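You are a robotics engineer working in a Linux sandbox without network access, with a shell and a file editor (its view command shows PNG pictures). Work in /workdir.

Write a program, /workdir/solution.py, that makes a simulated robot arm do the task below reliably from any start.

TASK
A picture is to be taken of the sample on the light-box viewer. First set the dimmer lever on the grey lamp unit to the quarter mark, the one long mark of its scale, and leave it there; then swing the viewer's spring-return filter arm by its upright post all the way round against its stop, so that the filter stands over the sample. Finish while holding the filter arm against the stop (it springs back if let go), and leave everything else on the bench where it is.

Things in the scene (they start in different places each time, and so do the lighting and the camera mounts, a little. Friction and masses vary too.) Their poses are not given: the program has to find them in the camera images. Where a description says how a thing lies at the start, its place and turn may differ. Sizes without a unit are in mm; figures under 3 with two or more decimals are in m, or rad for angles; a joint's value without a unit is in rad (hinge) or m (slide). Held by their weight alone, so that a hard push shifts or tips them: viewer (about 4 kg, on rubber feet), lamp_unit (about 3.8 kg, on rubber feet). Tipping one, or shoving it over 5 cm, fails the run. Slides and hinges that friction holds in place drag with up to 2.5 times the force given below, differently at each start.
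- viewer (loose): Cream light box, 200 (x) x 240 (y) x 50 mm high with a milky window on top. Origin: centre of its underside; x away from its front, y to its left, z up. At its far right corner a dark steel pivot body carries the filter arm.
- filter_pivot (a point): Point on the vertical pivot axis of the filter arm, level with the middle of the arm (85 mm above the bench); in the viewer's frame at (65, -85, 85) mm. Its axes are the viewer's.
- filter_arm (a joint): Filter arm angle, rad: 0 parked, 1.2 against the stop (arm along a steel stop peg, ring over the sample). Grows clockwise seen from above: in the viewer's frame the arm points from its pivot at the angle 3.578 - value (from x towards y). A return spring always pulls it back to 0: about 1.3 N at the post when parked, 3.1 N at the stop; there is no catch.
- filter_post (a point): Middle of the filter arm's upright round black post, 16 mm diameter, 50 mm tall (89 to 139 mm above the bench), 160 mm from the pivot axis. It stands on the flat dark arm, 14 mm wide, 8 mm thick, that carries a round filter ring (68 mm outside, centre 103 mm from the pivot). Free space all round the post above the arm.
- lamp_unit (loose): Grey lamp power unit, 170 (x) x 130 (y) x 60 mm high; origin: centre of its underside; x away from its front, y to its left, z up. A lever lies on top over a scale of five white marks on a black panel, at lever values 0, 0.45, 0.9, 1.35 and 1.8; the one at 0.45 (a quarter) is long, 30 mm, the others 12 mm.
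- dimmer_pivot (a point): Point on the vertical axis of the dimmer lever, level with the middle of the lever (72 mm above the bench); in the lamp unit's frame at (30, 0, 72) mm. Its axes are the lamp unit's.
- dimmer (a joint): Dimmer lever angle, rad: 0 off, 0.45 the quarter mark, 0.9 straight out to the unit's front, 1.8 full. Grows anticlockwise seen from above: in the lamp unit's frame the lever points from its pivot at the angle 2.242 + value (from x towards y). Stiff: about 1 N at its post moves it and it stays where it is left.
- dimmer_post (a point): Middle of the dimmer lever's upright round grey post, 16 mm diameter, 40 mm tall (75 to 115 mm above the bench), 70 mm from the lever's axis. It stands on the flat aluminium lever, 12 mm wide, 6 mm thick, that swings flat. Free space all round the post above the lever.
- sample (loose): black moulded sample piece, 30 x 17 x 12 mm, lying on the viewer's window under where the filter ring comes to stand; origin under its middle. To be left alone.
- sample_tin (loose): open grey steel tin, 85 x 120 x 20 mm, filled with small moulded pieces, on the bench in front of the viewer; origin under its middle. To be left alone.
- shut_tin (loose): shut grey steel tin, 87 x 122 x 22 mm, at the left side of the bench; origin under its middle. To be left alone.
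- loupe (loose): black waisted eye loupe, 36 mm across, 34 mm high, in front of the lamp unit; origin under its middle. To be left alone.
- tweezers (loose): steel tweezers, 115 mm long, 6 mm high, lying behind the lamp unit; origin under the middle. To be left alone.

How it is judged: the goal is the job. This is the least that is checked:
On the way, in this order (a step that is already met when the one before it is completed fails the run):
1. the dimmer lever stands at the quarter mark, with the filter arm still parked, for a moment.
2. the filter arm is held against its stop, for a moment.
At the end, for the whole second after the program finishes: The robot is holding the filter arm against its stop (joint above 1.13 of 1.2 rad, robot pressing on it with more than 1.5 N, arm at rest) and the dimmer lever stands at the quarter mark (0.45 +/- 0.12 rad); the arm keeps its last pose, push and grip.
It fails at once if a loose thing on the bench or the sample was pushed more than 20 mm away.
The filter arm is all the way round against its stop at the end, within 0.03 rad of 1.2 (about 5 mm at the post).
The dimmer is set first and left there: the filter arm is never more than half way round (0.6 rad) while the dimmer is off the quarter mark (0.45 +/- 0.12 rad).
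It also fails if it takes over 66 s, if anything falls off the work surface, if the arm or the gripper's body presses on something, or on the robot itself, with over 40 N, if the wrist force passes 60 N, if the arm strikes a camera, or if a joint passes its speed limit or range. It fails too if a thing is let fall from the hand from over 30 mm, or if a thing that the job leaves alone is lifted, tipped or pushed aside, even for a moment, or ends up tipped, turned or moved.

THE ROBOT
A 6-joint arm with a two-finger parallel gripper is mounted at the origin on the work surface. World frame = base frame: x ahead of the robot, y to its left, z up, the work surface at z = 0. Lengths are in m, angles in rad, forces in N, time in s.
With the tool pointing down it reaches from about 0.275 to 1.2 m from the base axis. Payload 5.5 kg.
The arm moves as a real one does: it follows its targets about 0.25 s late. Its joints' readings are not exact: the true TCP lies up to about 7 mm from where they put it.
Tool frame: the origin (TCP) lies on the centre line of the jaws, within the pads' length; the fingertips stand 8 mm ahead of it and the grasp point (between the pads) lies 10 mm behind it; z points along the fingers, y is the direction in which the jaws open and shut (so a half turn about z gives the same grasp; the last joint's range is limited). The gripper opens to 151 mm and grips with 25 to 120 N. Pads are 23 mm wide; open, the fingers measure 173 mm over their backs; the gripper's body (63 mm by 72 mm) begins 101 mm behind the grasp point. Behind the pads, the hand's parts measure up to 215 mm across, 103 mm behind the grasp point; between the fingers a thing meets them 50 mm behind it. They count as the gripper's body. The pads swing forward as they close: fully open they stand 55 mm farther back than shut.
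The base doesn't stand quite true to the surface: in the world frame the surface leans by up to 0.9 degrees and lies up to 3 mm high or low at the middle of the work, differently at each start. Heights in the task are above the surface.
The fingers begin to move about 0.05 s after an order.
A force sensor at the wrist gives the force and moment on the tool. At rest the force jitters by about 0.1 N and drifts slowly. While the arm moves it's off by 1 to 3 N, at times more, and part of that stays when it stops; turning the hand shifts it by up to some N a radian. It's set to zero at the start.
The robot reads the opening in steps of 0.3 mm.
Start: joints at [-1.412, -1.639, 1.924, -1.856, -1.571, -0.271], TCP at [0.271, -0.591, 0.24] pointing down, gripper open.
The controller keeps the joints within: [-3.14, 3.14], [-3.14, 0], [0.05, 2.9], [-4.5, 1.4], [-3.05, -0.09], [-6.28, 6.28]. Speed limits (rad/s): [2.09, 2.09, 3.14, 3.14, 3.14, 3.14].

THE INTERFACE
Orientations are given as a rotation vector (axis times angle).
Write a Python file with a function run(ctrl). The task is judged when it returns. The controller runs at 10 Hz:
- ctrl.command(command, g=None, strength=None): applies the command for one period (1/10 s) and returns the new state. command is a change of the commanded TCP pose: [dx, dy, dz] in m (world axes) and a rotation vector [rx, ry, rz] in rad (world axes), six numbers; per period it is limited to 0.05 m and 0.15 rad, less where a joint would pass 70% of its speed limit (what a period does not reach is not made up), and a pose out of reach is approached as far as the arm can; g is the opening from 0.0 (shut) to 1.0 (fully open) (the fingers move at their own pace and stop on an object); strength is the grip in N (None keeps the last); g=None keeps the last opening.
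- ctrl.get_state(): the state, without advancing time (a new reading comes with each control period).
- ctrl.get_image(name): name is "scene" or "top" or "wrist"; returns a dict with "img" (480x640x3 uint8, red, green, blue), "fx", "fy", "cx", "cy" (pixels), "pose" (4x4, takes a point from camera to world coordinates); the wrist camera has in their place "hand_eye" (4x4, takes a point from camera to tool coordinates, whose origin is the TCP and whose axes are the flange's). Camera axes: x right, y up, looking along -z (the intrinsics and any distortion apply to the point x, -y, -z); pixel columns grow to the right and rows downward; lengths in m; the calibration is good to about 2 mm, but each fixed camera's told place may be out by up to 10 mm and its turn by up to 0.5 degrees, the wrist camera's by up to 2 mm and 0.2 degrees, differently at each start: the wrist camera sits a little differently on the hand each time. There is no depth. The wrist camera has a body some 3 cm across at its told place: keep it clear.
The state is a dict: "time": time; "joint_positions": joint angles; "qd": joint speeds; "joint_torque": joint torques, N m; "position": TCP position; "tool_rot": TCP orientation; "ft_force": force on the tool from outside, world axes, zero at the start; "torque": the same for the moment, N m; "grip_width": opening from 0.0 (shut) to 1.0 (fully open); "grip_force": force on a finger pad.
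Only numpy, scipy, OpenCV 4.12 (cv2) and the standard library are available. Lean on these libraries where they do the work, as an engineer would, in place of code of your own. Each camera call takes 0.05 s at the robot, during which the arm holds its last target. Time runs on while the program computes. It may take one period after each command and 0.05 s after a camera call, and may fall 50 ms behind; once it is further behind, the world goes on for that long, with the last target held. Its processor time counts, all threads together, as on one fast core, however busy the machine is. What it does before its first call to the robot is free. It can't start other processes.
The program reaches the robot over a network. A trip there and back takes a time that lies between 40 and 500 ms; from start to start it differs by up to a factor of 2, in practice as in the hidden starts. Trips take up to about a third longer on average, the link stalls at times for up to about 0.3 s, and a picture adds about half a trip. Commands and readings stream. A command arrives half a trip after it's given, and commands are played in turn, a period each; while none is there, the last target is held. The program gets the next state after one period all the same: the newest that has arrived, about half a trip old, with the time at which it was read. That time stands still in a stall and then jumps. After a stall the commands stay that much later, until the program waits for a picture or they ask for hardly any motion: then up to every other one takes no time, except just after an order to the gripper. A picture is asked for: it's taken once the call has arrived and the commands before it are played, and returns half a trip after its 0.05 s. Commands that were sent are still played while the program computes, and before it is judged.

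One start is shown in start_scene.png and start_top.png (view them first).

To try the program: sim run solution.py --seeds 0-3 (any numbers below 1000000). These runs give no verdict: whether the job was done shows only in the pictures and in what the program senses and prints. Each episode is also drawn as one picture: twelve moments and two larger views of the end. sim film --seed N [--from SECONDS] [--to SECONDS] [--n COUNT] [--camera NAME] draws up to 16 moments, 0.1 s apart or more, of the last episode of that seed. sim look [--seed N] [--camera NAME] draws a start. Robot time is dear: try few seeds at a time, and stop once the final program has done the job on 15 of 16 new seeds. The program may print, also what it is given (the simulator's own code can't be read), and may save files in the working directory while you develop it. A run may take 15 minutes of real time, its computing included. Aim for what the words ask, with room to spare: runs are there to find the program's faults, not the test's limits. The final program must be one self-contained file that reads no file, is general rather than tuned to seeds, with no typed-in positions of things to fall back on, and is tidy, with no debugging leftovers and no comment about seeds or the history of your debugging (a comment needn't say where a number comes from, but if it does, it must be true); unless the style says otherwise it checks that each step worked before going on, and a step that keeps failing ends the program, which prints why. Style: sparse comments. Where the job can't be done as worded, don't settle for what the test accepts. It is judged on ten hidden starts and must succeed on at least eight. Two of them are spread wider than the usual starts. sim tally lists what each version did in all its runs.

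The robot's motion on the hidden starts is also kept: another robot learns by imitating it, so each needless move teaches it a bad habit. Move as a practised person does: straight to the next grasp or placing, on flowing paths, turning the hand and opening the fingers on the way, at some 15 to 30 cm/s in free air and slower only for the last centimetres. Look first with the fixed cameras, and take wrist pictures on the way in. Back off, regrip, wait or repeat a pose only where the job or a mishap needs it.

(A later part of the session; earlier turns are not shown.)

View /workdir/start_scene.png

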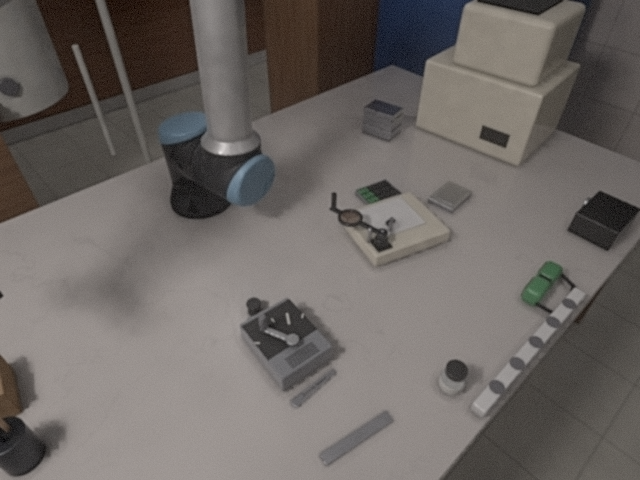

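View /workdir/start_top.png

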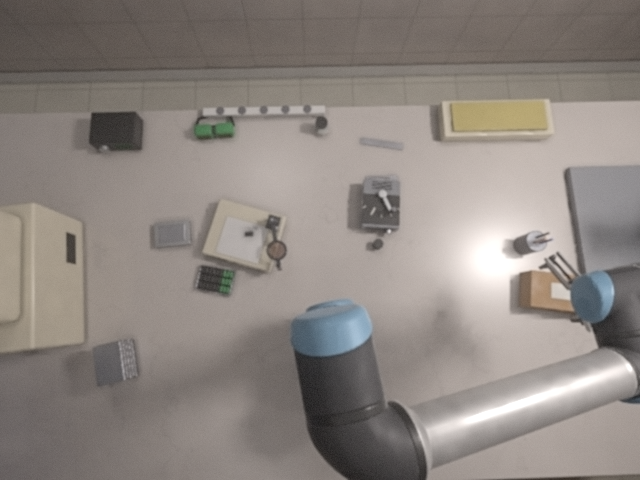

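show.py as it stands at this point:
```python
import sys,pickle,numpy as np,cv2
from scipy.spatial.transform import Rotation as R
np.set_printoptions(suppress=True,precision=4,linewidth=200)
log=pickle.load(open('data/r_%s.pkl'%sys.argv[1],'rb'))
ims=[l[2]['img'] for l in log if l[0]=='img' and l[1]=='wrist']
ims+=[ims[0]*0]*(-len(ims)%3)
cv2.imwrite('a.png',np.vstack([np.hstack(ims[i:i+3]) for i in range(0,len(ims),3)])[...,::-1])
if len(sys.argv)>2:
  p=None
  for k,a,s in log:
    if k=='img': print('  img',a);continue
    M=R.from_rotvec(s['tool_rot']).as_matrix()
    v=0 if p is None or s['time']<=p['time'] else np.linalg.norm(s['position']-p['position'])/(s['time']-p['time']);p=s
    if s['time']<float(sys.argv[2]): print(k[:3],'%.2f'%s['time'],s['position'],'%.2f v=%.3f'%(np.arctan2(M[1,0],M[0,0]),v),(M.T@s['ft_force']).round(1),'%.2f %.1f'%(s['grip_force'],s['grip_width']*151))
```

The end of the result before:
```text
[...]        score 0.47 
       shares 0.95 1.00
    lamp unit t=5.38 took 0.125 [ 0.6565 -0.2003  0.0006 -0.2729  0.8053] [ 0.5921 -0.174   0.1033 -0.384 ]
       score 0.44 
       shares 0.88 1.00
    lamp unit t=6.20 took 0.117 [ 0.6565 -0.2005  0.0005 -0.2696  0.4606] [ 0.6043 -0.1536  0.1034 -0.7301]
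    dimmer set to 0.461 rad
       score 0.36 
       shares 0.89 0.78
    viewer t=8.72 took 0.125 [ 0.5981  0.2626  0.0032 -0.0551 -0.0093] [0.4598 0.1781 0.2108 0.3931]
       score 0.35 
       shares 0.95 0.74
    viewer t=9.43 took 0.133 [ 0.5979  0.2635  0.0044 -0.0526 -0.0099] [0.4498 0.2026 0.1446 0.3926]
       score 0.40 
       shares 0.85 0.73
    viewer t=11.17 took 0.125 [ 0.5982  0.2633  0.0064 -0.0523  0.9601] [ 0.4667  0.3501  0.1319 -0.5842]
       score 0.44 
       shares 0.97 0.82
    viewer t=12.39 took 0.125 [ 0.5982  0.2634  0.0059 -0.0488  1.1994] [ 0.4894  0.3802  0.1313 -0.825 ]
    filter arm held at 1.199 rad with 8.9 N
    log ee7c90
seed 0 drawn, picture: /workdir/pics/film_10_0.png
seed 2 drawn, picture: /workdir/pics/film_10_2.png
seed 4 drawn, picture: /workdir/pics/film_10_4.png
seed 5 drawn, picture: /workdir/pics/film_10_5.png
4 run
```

View /workdir/pics/film_10_5.png

```bash
cd /workdir; python3 show.py 595cb2 30 | awk 'NR>42'; python3 show.py ee7c90 30 | tail -32
```

View /workdir/a.png

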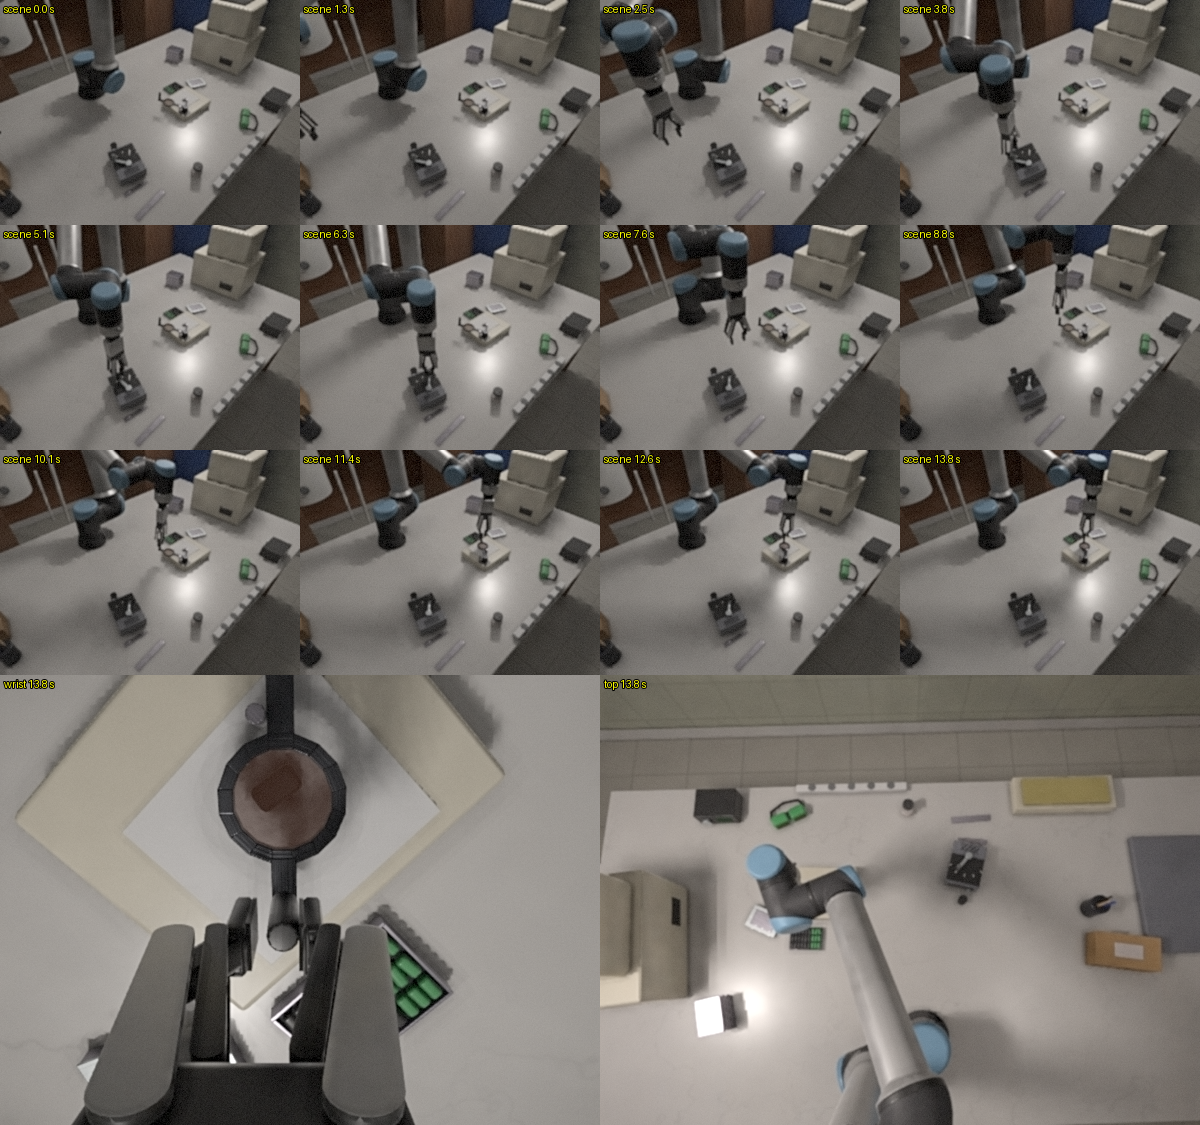

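```text
cmd 4.36 [0.5169 0.2078 0.2275] 1.17 v=0.241 [-1.4 -0.6  1.3] 0.00 48.1
cmd 4.46 [0.524  0.2309 0.227 ] 1.24 v=0.242 [0.2 0.6 1. ] 0.00 48.1
cmd 4.56 [0.5313 0.2544 0.2256] 1.30 v=0.247 [ 0.7 -0.   0.9] 0.00 48.1
cmd 4.66 [0.5388 0.2781 0.2213] 1.34 v=0.253 [-1.4  0.6 -0.6] 0.00 48.1
cmd 4.76 [0.5451 0.2988 0.2109] 1.36 v=0.239 [-0.5 -0.4 -1.4] 0.00 48.1
  img wrist
sta 4.92 [0.5499 0.317  0.1857] 1.37 v=0.199 [0.1 0.3 0.4] 0.00 48.1
cmd 5.03 [0.5507 0.322  0.1718] 1.38 v=0.137 [-0.6 -0.1  1.4] 0.00 48.1
cmd 5.12 [0.5507 0.324  0.164 ] 1.38 v=0.080 [-0.8 -1.3  0.6] 0.00 48.1
cmd 5.22 [0.5487 0.3237 0.1564] 1.37 v=0.079 [-1.6  0.7 -0.4] 0.00 48.1
cmd 5.33 [0.546  0.3226 0.1474] 1.36 v=0.095 [-0.8 -0.8  1.1] 0.00 48.1
cmd 5.42 [0.544  0.3216 0.1372] 1.35 v=0.104 [-1.  -1.   0.6] 0.00 48.1
  img wrist
sta 5.58 [0.5423 0.3209 0.1237] 1.33 v=0.087 [-1.1 -1.   0.2] 0.00 48.1
cmd 5.67 [0.5419 0.3207 0.1191] 1.33 v=0.050 [-0.9  0.   0.1] 0.00 48.1
cmd 5.78 [0.5417 0.3205 0.1163] 1.33 v=0.026 [-1.3 -0.1  0.1] 0.00 37.7
cmd 5.88 [0.5416 0.3205 0.115 ] 1.33 v=0.012 [-1.  -0.2 -0.1] 0.05 22.1
cmd 5.98 [0.5417 0.3205 0.1146] 1.32 v=0.004 [-0.8  1.1 -1.3] 0.64 21.0
cmd 6.08 [0.5413 0.3207 0.1144] 1.32 v=0.005 [-0.3  1.  -0.8] 0.65 21.0
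cmd 6.18 [0.5399 0.3212 0.1143] 1.29 v=0.015 [-1.5  1.2 -1.7] 0.71 21.0
cmd 6.28 [0.5372 0.3223 0.1142] 1.25 v=0.029 [-2.7  0.6 -0.7] 0.79 21.0
cmd 6.38 [0.533  0.3242 0.1142] 1.19 v=0.046 [-3.1  1.9 -0.2] 0.85 21.0
cmd 6.47 [0.5283 0.3269 0.1142] 1.11 v=0.060 [-3.   1.1 -0. ] 0.88 21.0
cmd 6.58 [0.5219 0.3313 0.1143] 1.00 v=0.072 [-4.   1.4  0.6] 0.91 21.0
cmd 6.68 [0.5157 0.3365 0.1144] 0.89 v=0.080 [-1.8  3.3 -0.5] 0.92 21.0
cmd 6.78 [0.5098 0.3426 0.1145] 0.76 v=0.085 [-3.7  2.   0.6] 0.93 21.0
cmd 6.88 [0.5049 0.3488 0.1145] 0.65 v=0.086 [-2.1  2.4 -1.4] 0.92 21.0
cmd 6.98 [0.4999 0.3566 0.1146] 0.52 v=0.086 [-2.2  1.8 -0.4] 0.91 21.0
  img wrist
sta 7.15 [0.4947 0.3678 0.1146] 0.34 v=0.074 [-0.7  0.7 -1.5] 0.81 21.0
cmd 7.25 [0.493  0.3723 0.1147] 0.27 v=0.049 [0.1 0.6 1.9] 0.62 21.0
cmd 7.34 [0.4922 0.375  0.1148] 0.23 v=0.030 [1.  2.2 0.4] 0.60 21.0
cmd 7.44 [0.4914 0.378  0.1148] 0.20 v=0.031 [0.  0.7 0.9] 0.62 21.0
cmd 7.55 [0.4907 0.3813 0.1148] 0.16 v=0.031 [0.7 1.  0.1] 0.64 21.0
cmd 7.65 [0.4903 0.3838 0.1148] 0.13 v=0.026 [-0.4  1.4  0. ] 0.63 21.0
cmd 7.75 [0.4901 0.3856 0.1148] 0.10 v=0.018 [-0.1  0.9 -0.2] 0.60 21.0
cmd 7.85 [0.49   0.3866 0.1148] 0.09 v=0.010 [ 0.8  1.1 -0.3] 0.57 21.0
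  img wrist
sta 8.01 [0.4899 0.3872 0.1148] 0.08 v=0.004 [ 0.3  1.4 -0.1] 0.57 21.0
cmd 8.11 [0.4899 0.3874 0.1148] 0.08 v=0.002 [ 0.7  1.2 -0.2] 0.56 21.0
cmd 8.20 [0.4897 0.3875 0.1149] 0.08 v=0.003 [-0.6  0.   0.2] 0.00 29.9
cmd 8.31 [0.4896 0.3875 0.1165] 0.08 v=0.015 [-0.9  0.4  0.4] 0.00 46.9
cmd 8.40 [0.4895 0.3875 0.1206] 0.08 v=0.044 [-1.   0.3  0.2] 0.00 48.1
cmd 8.51 [0.4896 0.3875 0.1301] 0.08 v=0.088 [-0.8 -1.5  1.2] 0.00 48.1
cmd 8.61 [0.4898 0.3874 0.144 ] 0.08 v=0.140 [-0.9  1.3  2.6] 0.00 48.1
cmd 8.70 [0.4899 0.3861 0.1611] 0.07 v=0.186 [-0.8  0.3  0.1] 0.00 48.1
cmd 8.80 [0.4894 0.3797 0.1815] 0.07 v=0.215 [ 0.5 -1.8  0.4] 0.00 48.1
cmd 8.90 [0.4879 0.3659 0.1993] 0.06 v=0.225 [-0.4  0.1 -0.5] 0.00 48.1
cmd 9.00 [0.4853 0.3461 0.2116] 0.06 v=0.235 [-0.9  0.6 -2.1] 0.00 48.1
cmd 9.11 [0.4817 0.3205 0.2191] 0.05 v=0.248 [-1.7  0.1 -0.5] 0.00 48.1
cmd 9.21 [0.4781 0.295  0.2226] 0.04 v=0.260 [-2.   1.4  1.3] 0.00 48.1
cmd 9.31 [0.4744 0.2692 0.2243] 0.04 v=0.261 [-1.   1.   0.8] 0.00 48.1
cmd 9.41 [0.4707 0.2433 0.225 ] 0.03 v=0.262 [-1.5  0.2 -2.1] 0.00 48.1
cmd 9.45 [0.4691 0.2323 0.2252] 0.03 v=0.265 [-0.4 -0.2 -1.2] 0.00 48.1
cmd 9.60 [0.4634 0.1924 0.2254] 0.02 v=0.269 [ 1.4  1.4 -2.1] 0.00 48.1
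cmd 9.71 [0.4593 0.1634 0.2255] 0.01 v=0.271 [-1.4  0.2  0.9] 0.00 48.1
cmd 9.81 [0.4555 0.1365 0.2255] 0.00 v=0.272 [-0.8  0.3  0.2] 0.00 48.1
cmd 9.91 [0.4517 0.1096 0.2254] -0.00 v=0.272 [-1.2 -1.2  1.2] 0.00 48.1
cmd 10.01 [0.4478 0.0827 0.2253] -0.01 v=0.272 [-1.9 -1.6  2.2] 0.00 48.1
cmd 10.11 [0.444  0.0558 0.2253] -0.02 v=0.272 [0.1 0.7 0.6] 0.00 48.1
cmd 10.21 [0.4401 0.0289 0.2252] -0.03 v=0.272 [-2.3 -0.9  0.4] 0.00 48.1
cmd 10.30 [0.4366 0.0043 0.2251] -0.03 v=0.271 [-0.4  0.7 -0.7] 0.00 48.1
cmd 10.41 [ 0.4324 -0.0248  0.2251] -0.04 v=0.271 [-2.1 -0.8 -0.6] 0.00 48.1
cmd 10.51 [ 0.4286 -0.0517  0.2251] -0.05 v=0.272 [-0.3  1.3 -0.6] 0.00 48.1
cmd 10.60 [ 0.4251 -0.0763  0.225 ] -0.05 v=0.271 [0.2 0.9 0. ] 0.00 48.1
cmd 10.71 [ 0.4209 -0.1054  0.2248] -0.06 v=0.271 [-0.1  1.3 -1.7] 0.00 48.1
cmd 10.81 [ 0.4171 -0.1322  0.2236] -0.07 v=0.271 [-1.5  2.1 -0.6] 0.00 48.1
cmd 10.90 [ 0.4137 -0.1555  0.2201] -0.07 v=0.260 [ 0.7  2.2 -0.5] 0.00 48.1
  img wrist
sta 11.08 [ 0.4085 -0.1853  0.2018] -0.07 v=0.193 [-0.8  2.   1.8] 0.00 48.1
cmd 11.18 [ 0.4069 -0.192   0.1923] -0.07 v=0.116 [-1.5  0.3  1.8] 0.00 48.1
cmd 11.28 [ 0.4061 -0.195   0.1861] -0.07 v=0.069 [-1.4  0.9 -0.3] 0.00 48.1
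cmd 11.38 [ 0.4054 -0.1949  0.1791] -0.08 v=0.071 [-0.9  0.8 -0.3] 0.00 48.1
cmd 11.47 [ 0.4048 -0.1935  0.1713] -0.09 v=0.086 [-0.5  0.3  1.8] 0.00 48.1
cmd 11.57 [ 0.4043 -0.1919  0.1621] -0.10 v=0.094 [-0.5 -0.  -0.2] 0.00 48.1
cmd 11.68 [ 0.404  -0.1908  0.1525] -0.11 v=0.097 [-0.7  1.  -0.4] 0.00 48.1
  img wrist
sta 11.85 [ 0.4036 -0.1898  0.1391] -0.13 v=0.076 [-0.8  0.8  0.3] 0.00 48.1
cmd 11.95 [ 0.4035 -0.1896  0.135 ] -0.13 v=0.041 [0.6 0.3 0.8] 0.00 48.1
cmd 12.05 [ 0.4035 -0.1897  0.133 ] -0.13 v=0.020 [-0.6  0.   0.9] 0.00 48.1
cmd 12.15 [ 0.4035 -0.1904  0.1325] -0.13 v=0.009 [-0.1  0.1  0.4] 0.00 48.1
cmd 12.24 [ 0.4035 -0.1913  0.1327] -0.13 v=0.011 [-0.5 -0.1  0.3] 0.00 48.1
cmd 12.35 [ 0.4036 -0.1921  0.133 ] -0.13 v=0.008 [-0.7 -0.3  0.2] 0.00 48.1
cmd 12.45 [ 0.4035 -0.1924  0.1332] -0.13 v=0.004 [-1.1 -0.1 -0.1] 0.00 48.1
cmd 12.55 [ 0.4035 -0.1926  0.1333] -0.13 v=0.002 [-0.7 -0.2  0. ] 0.00 37.7
cmd 12.65 [ 0.4035 -0.1927  0.1333] -0.13 v=0.001 [-0.6 -0.2  0. ] 0.00 22.1
cmd 12.75 [ 0.4036 -0.1927  0.1334] -0.13 v=0.001 [-1.  1.  0.] 0.48 21.0
cmd 12.85 [ 0.4037 -0.1919  0.1334] -0.14 v=0.008 [-0.9  1.6  0.4] 0.66 21.0
cmd 12.95 [ 0.4041 -0.1893  0.1334] -0.16 v=0.026 [-0.8  2.9 -0.3] 0.70 21.0
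cmd 13.05 [ 0.4052 -0.184   0.1334] -0.19 v=0.053 [-1.6  2.9 -0.6] 0.77 21.0
cmd 13.15 [ 0.4073 -0.176   0.1334] -0.24 v=0.084 [-1.   2.8 -0. ] 0.83 21.0
cmd 13.25 [ 0.4109 -0.1651  0.1334] -0.31 v=0.115 [-2.2  2.2  0. ] 0.90 21.0
cmd 13.35 [ 0.4162 -0.1522  0.1333] -0.40 v=0.139 [-0.9  2.1 -0.8] 0.98 21.0
cmd 13.45 [ 0.4233 -0.1387  0.1333] -0.50 v=0.153 [-3.3  1.4 -2.3] 1.07 21.0
cmd 13.54 [ 0.431  -0.1264  0.1334] -0.59 v=0.159 [-3.5  1.4 -0.1] 1.14 21.0
cmd 13.65 [ 0.4418 -0.1124  0.1334] -0.70 v=0.163 [-3.2  3.7 -0.2] 1.23 21.0
cmd 13.75 [ 0.4531 -0.1005  0.1335] -0.81 v=0.164 [-3.1  2.6 -1.7] 1.33 21.0
cmd 13.85 [ 0.4656 -0.0898  0.1336] -0.91 v=0.165 [-3.4  3.9 -2.3] 1.41 21.0
cmd 13.95 [ 0.4788 -0.0805  0.1336] -1.01 v=0.161 [-3.2  4.9 -2.7] 1.48 21.0
  img wrist
sta 14.12 [ 0.4994 -0.0692  0.1338] -1.16 v=0.141 [ 1.2  2.  -2. ] 1.44 21.0
cmd 14.22 [ 0.5078 -0.0652  0.1337] -1.22 v=0.093 [ 2.4  1.9 -0.5] 1.42 21.0
cmd 14.32 [ 0.513  -0.0627  0.1335] -1.26 v=0.057 [ 1.9  3.3 -1.1] 1.45 21.0
cmd 14.41 [ 0.5171 -0.0611  0.1335] -1.28 v=0.048 [ 3.   2.3 -0.8] 1.47 21.0
cmd 14.52 [ 0.5211 -0.0597  0.1335] -1.30 v=0.039 [ 1.8  2.7 -1.5] 1.49 21.0
cmd 14.61 [ 0.5235 -0.059   0.1335] -1.31 v=0.028 [ 2.9  2.9 -1.5] 1.49 21.0
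cmd 14.72 [ 0.5252 -0.0585  0.1335] -1.32 v=0.016 [ 2.6  3.2 -1.1] 1.50 21.0
cmd 14.82 [ 0.5261 -0.0582  0.1335] -1.33 v=0.009 [ 2.3  3.2 -1.4] 1.50 21.0
cmd 14.92 [ 0.5266 -0.058   0.1335] -1.33 v=0.006 [ 2.7  3.1 -0.9] 1.51 21.0
cmd 15.01 [ 0.527  -0.0579  0.1334] -1.33 v=0.004 [ 2.6  3.3 -1.2] 1.51 21.0
cmd 15.12 [ 0.5274 -0.0578  0.1334] -1.34 v=0.003 [ 2.5  3.2 -1.4] 1.51 21.0
cmd 15.22 [ 0.5276 -0.0578  0.1335] -1.34 v=0.003 [ 2.7  3.6 -1.5] 1.67 21.0
cmd 15.32 [ 0.5278 -0.0578  0.1334] -1.34 v=0.002 [ 2.9  4.7 -2.2] 2.19 21.0
cmd 15.42 [ 0.528  -0.0577  0.1334] -1.34 v=0.002 [ 2.9  5.9 -2.9] 2.68 21.0
cmd 15.52 [ 0.5282 -0.0577  0.1334] -1.34 v=0.002 [ 2.9  6.8 -3.4] 3.12 21.0
cmd 15.62 [ 0.5283 -0.0577  0.1334] -1.34 v=0.001 [ 3.   6.8 -3.8] 3.40 21.0
cmd 15.72 [ 0.5283 -0.0577  0.1334] -1.34 v=0.001 [ 2.8  7.1 -3.9] 3.55 21.0
  img wrist
sta 15.88 [ 0.5284 -0.0576  0.1334] -1.34 v=0.000 [ 2.8  7.4 -4.1] 3.65 21.0
sta 9.57 [0.4496 0.2028 0.1392] 0.39 v=0.077 [-0.2  0.7  0.2] 0.00 48.1
cmd 9.67 [0.4496 0.203  0.1348] 0.38 v=0.044 [ 0.2  0.7 -0.2] 0.00 47.5
cmd 9.76 [0.4495 0.203  0.1325] 0.38 v=0.025 [ 0.4  0.6 -0.2] 0.00 33.8
cmd 9.87 [0.4495 0.2031 0.1312] 0.38 v=0.012 [ 0.1  0.2 -0.3] 0.00 21.2
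cmd 9.96 [0.4495 0.2033 0.1307] 0.38 v=0.006 [-0.   0.3  0.1] 0.00 21.0
cmd 10.06 [0.4491 0.2044 0.1305] 0.37 v=0.012 [-0.4  2.7 -1.4] 0.69 21.0
cmd 10.17 [0.4479 0.2079 0.1305] 0.35 v=0.034 [-0.9  2.3 -1.5] 0.73 21.0
cmd 10.27 [0.446  0.214  0.1305] 0.31 v=0.064 [-1.7  3.4  0.2] 0.79 21.0
cmd 10.36 [0.4439 0.2223 0.1305] 0.25 v=0.094 [-2.2  2.3 -0.7] 0.85 21.0
cmd 10.46 [0.4417 0.2343 0.1305] 0.18 v=0.122 [-1.9  1.4  0.2] 0.93 21.0
cmd 10.57 [0.4401 0.2499 0.1307] 0.08 v=0.144 [-2.5  2.8 -0.5] 1.02 21.0
cmd 10.66 [0.4399 0.2642 0.1309] -0.01 v=0.156 [-2.1  2.1  0.3] 1.10 21.0
cmd 10.77 [0.4412 0.2816 0.1311] -0.12 v=0.162 [-0.4  1.6  0.3] 1.19 21.0
cmd 10.87 [0.4442 0.2978 0.1313] -0.22 v=0.165 [-2.1  3.4 -0.3] 1.28 21.0
cmd 10.96 [0.4483 0.3125 0.1314] -0.32 v=0.166 [-2.1  2.  -2.7] 1.36 21.0
cmd 11.06 [0.4544 0.328  0.1316] -0.42 v=0.166 [-0.5  1.7 -2.8] 1.43 21.0
cmd 11.17 [0.4624 0.3435 0.1318] -0.53 v=0.161 [ 0.3  2.1 -2.4] 1.47 21.0
  img wrist
sta 11.29 [0.4718 0.3582 0.1319] -0.64 v=0.140 [ 0.4  1.4 -0. ] 1.45 21.0
cmd 11.39 [0.4773 0.3661 0.1317] -0.70 v=0.096 [ 1.8  2.2 -0.9] 1.47 21.0
cmd 11.49 [0.481  0.3712 0.1316] -0.74 v=0.063 [ 1.7  2.7 -1.5] 1.50 21.0
cmd 11.59 [0.4842 0.3749 0.1315] -0.78 v=0.049 [ 2.2  1.6 -1.8] 1.52 21.0
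cmd 11.69 [0.4864 0.3772 0.1314] -0.80 v=0.032 [ 2.4  3.2 -2.6] 1.53 21.0
cmd 11.79 [0.4877 0.3786 0.1314] -0.81 v=0.019 [ 2.3  3.9 -1.7] 1.53 21.0
cmd 11.89 [0.4885 0.3794 0.1314] -0.81 v=0.011 [ 2.8  3.6 -1.9] 1.53 21.0
cmd 11.99 [0.4889 0.3798 0.1314] -0.82 v=0.006 [ 3.  5. -3.] 2.50 21.0
cmd 12.08 [0.4892 0.3799 0.1314] -0.82 v=0.003 [ 3.   6.5 -3.9] 3.29 21.0
cmd 12.19 [0.4893 0.3801 0.1313] -0.82 v=0.002 [ 3.5  7.8 -5.1] 3.91 21.0
cmd 12.29 [0.4894 0.3802 0.1313] -0.82 v=0.001 [ 3.3  8.6 -5.5] 4.21 21.0
cmd 12.39 [0.4894 0.3802 0.1313] -0.82 v=0.001 [ 3.5  8.9 -5.6] 4.36 21.0
  img wrist
sta 12.52 [0.4895 0.3802 0.1313] -0.83 v=0.000 [ 3.4  9.1 -5.6] 4.44 21.0
```

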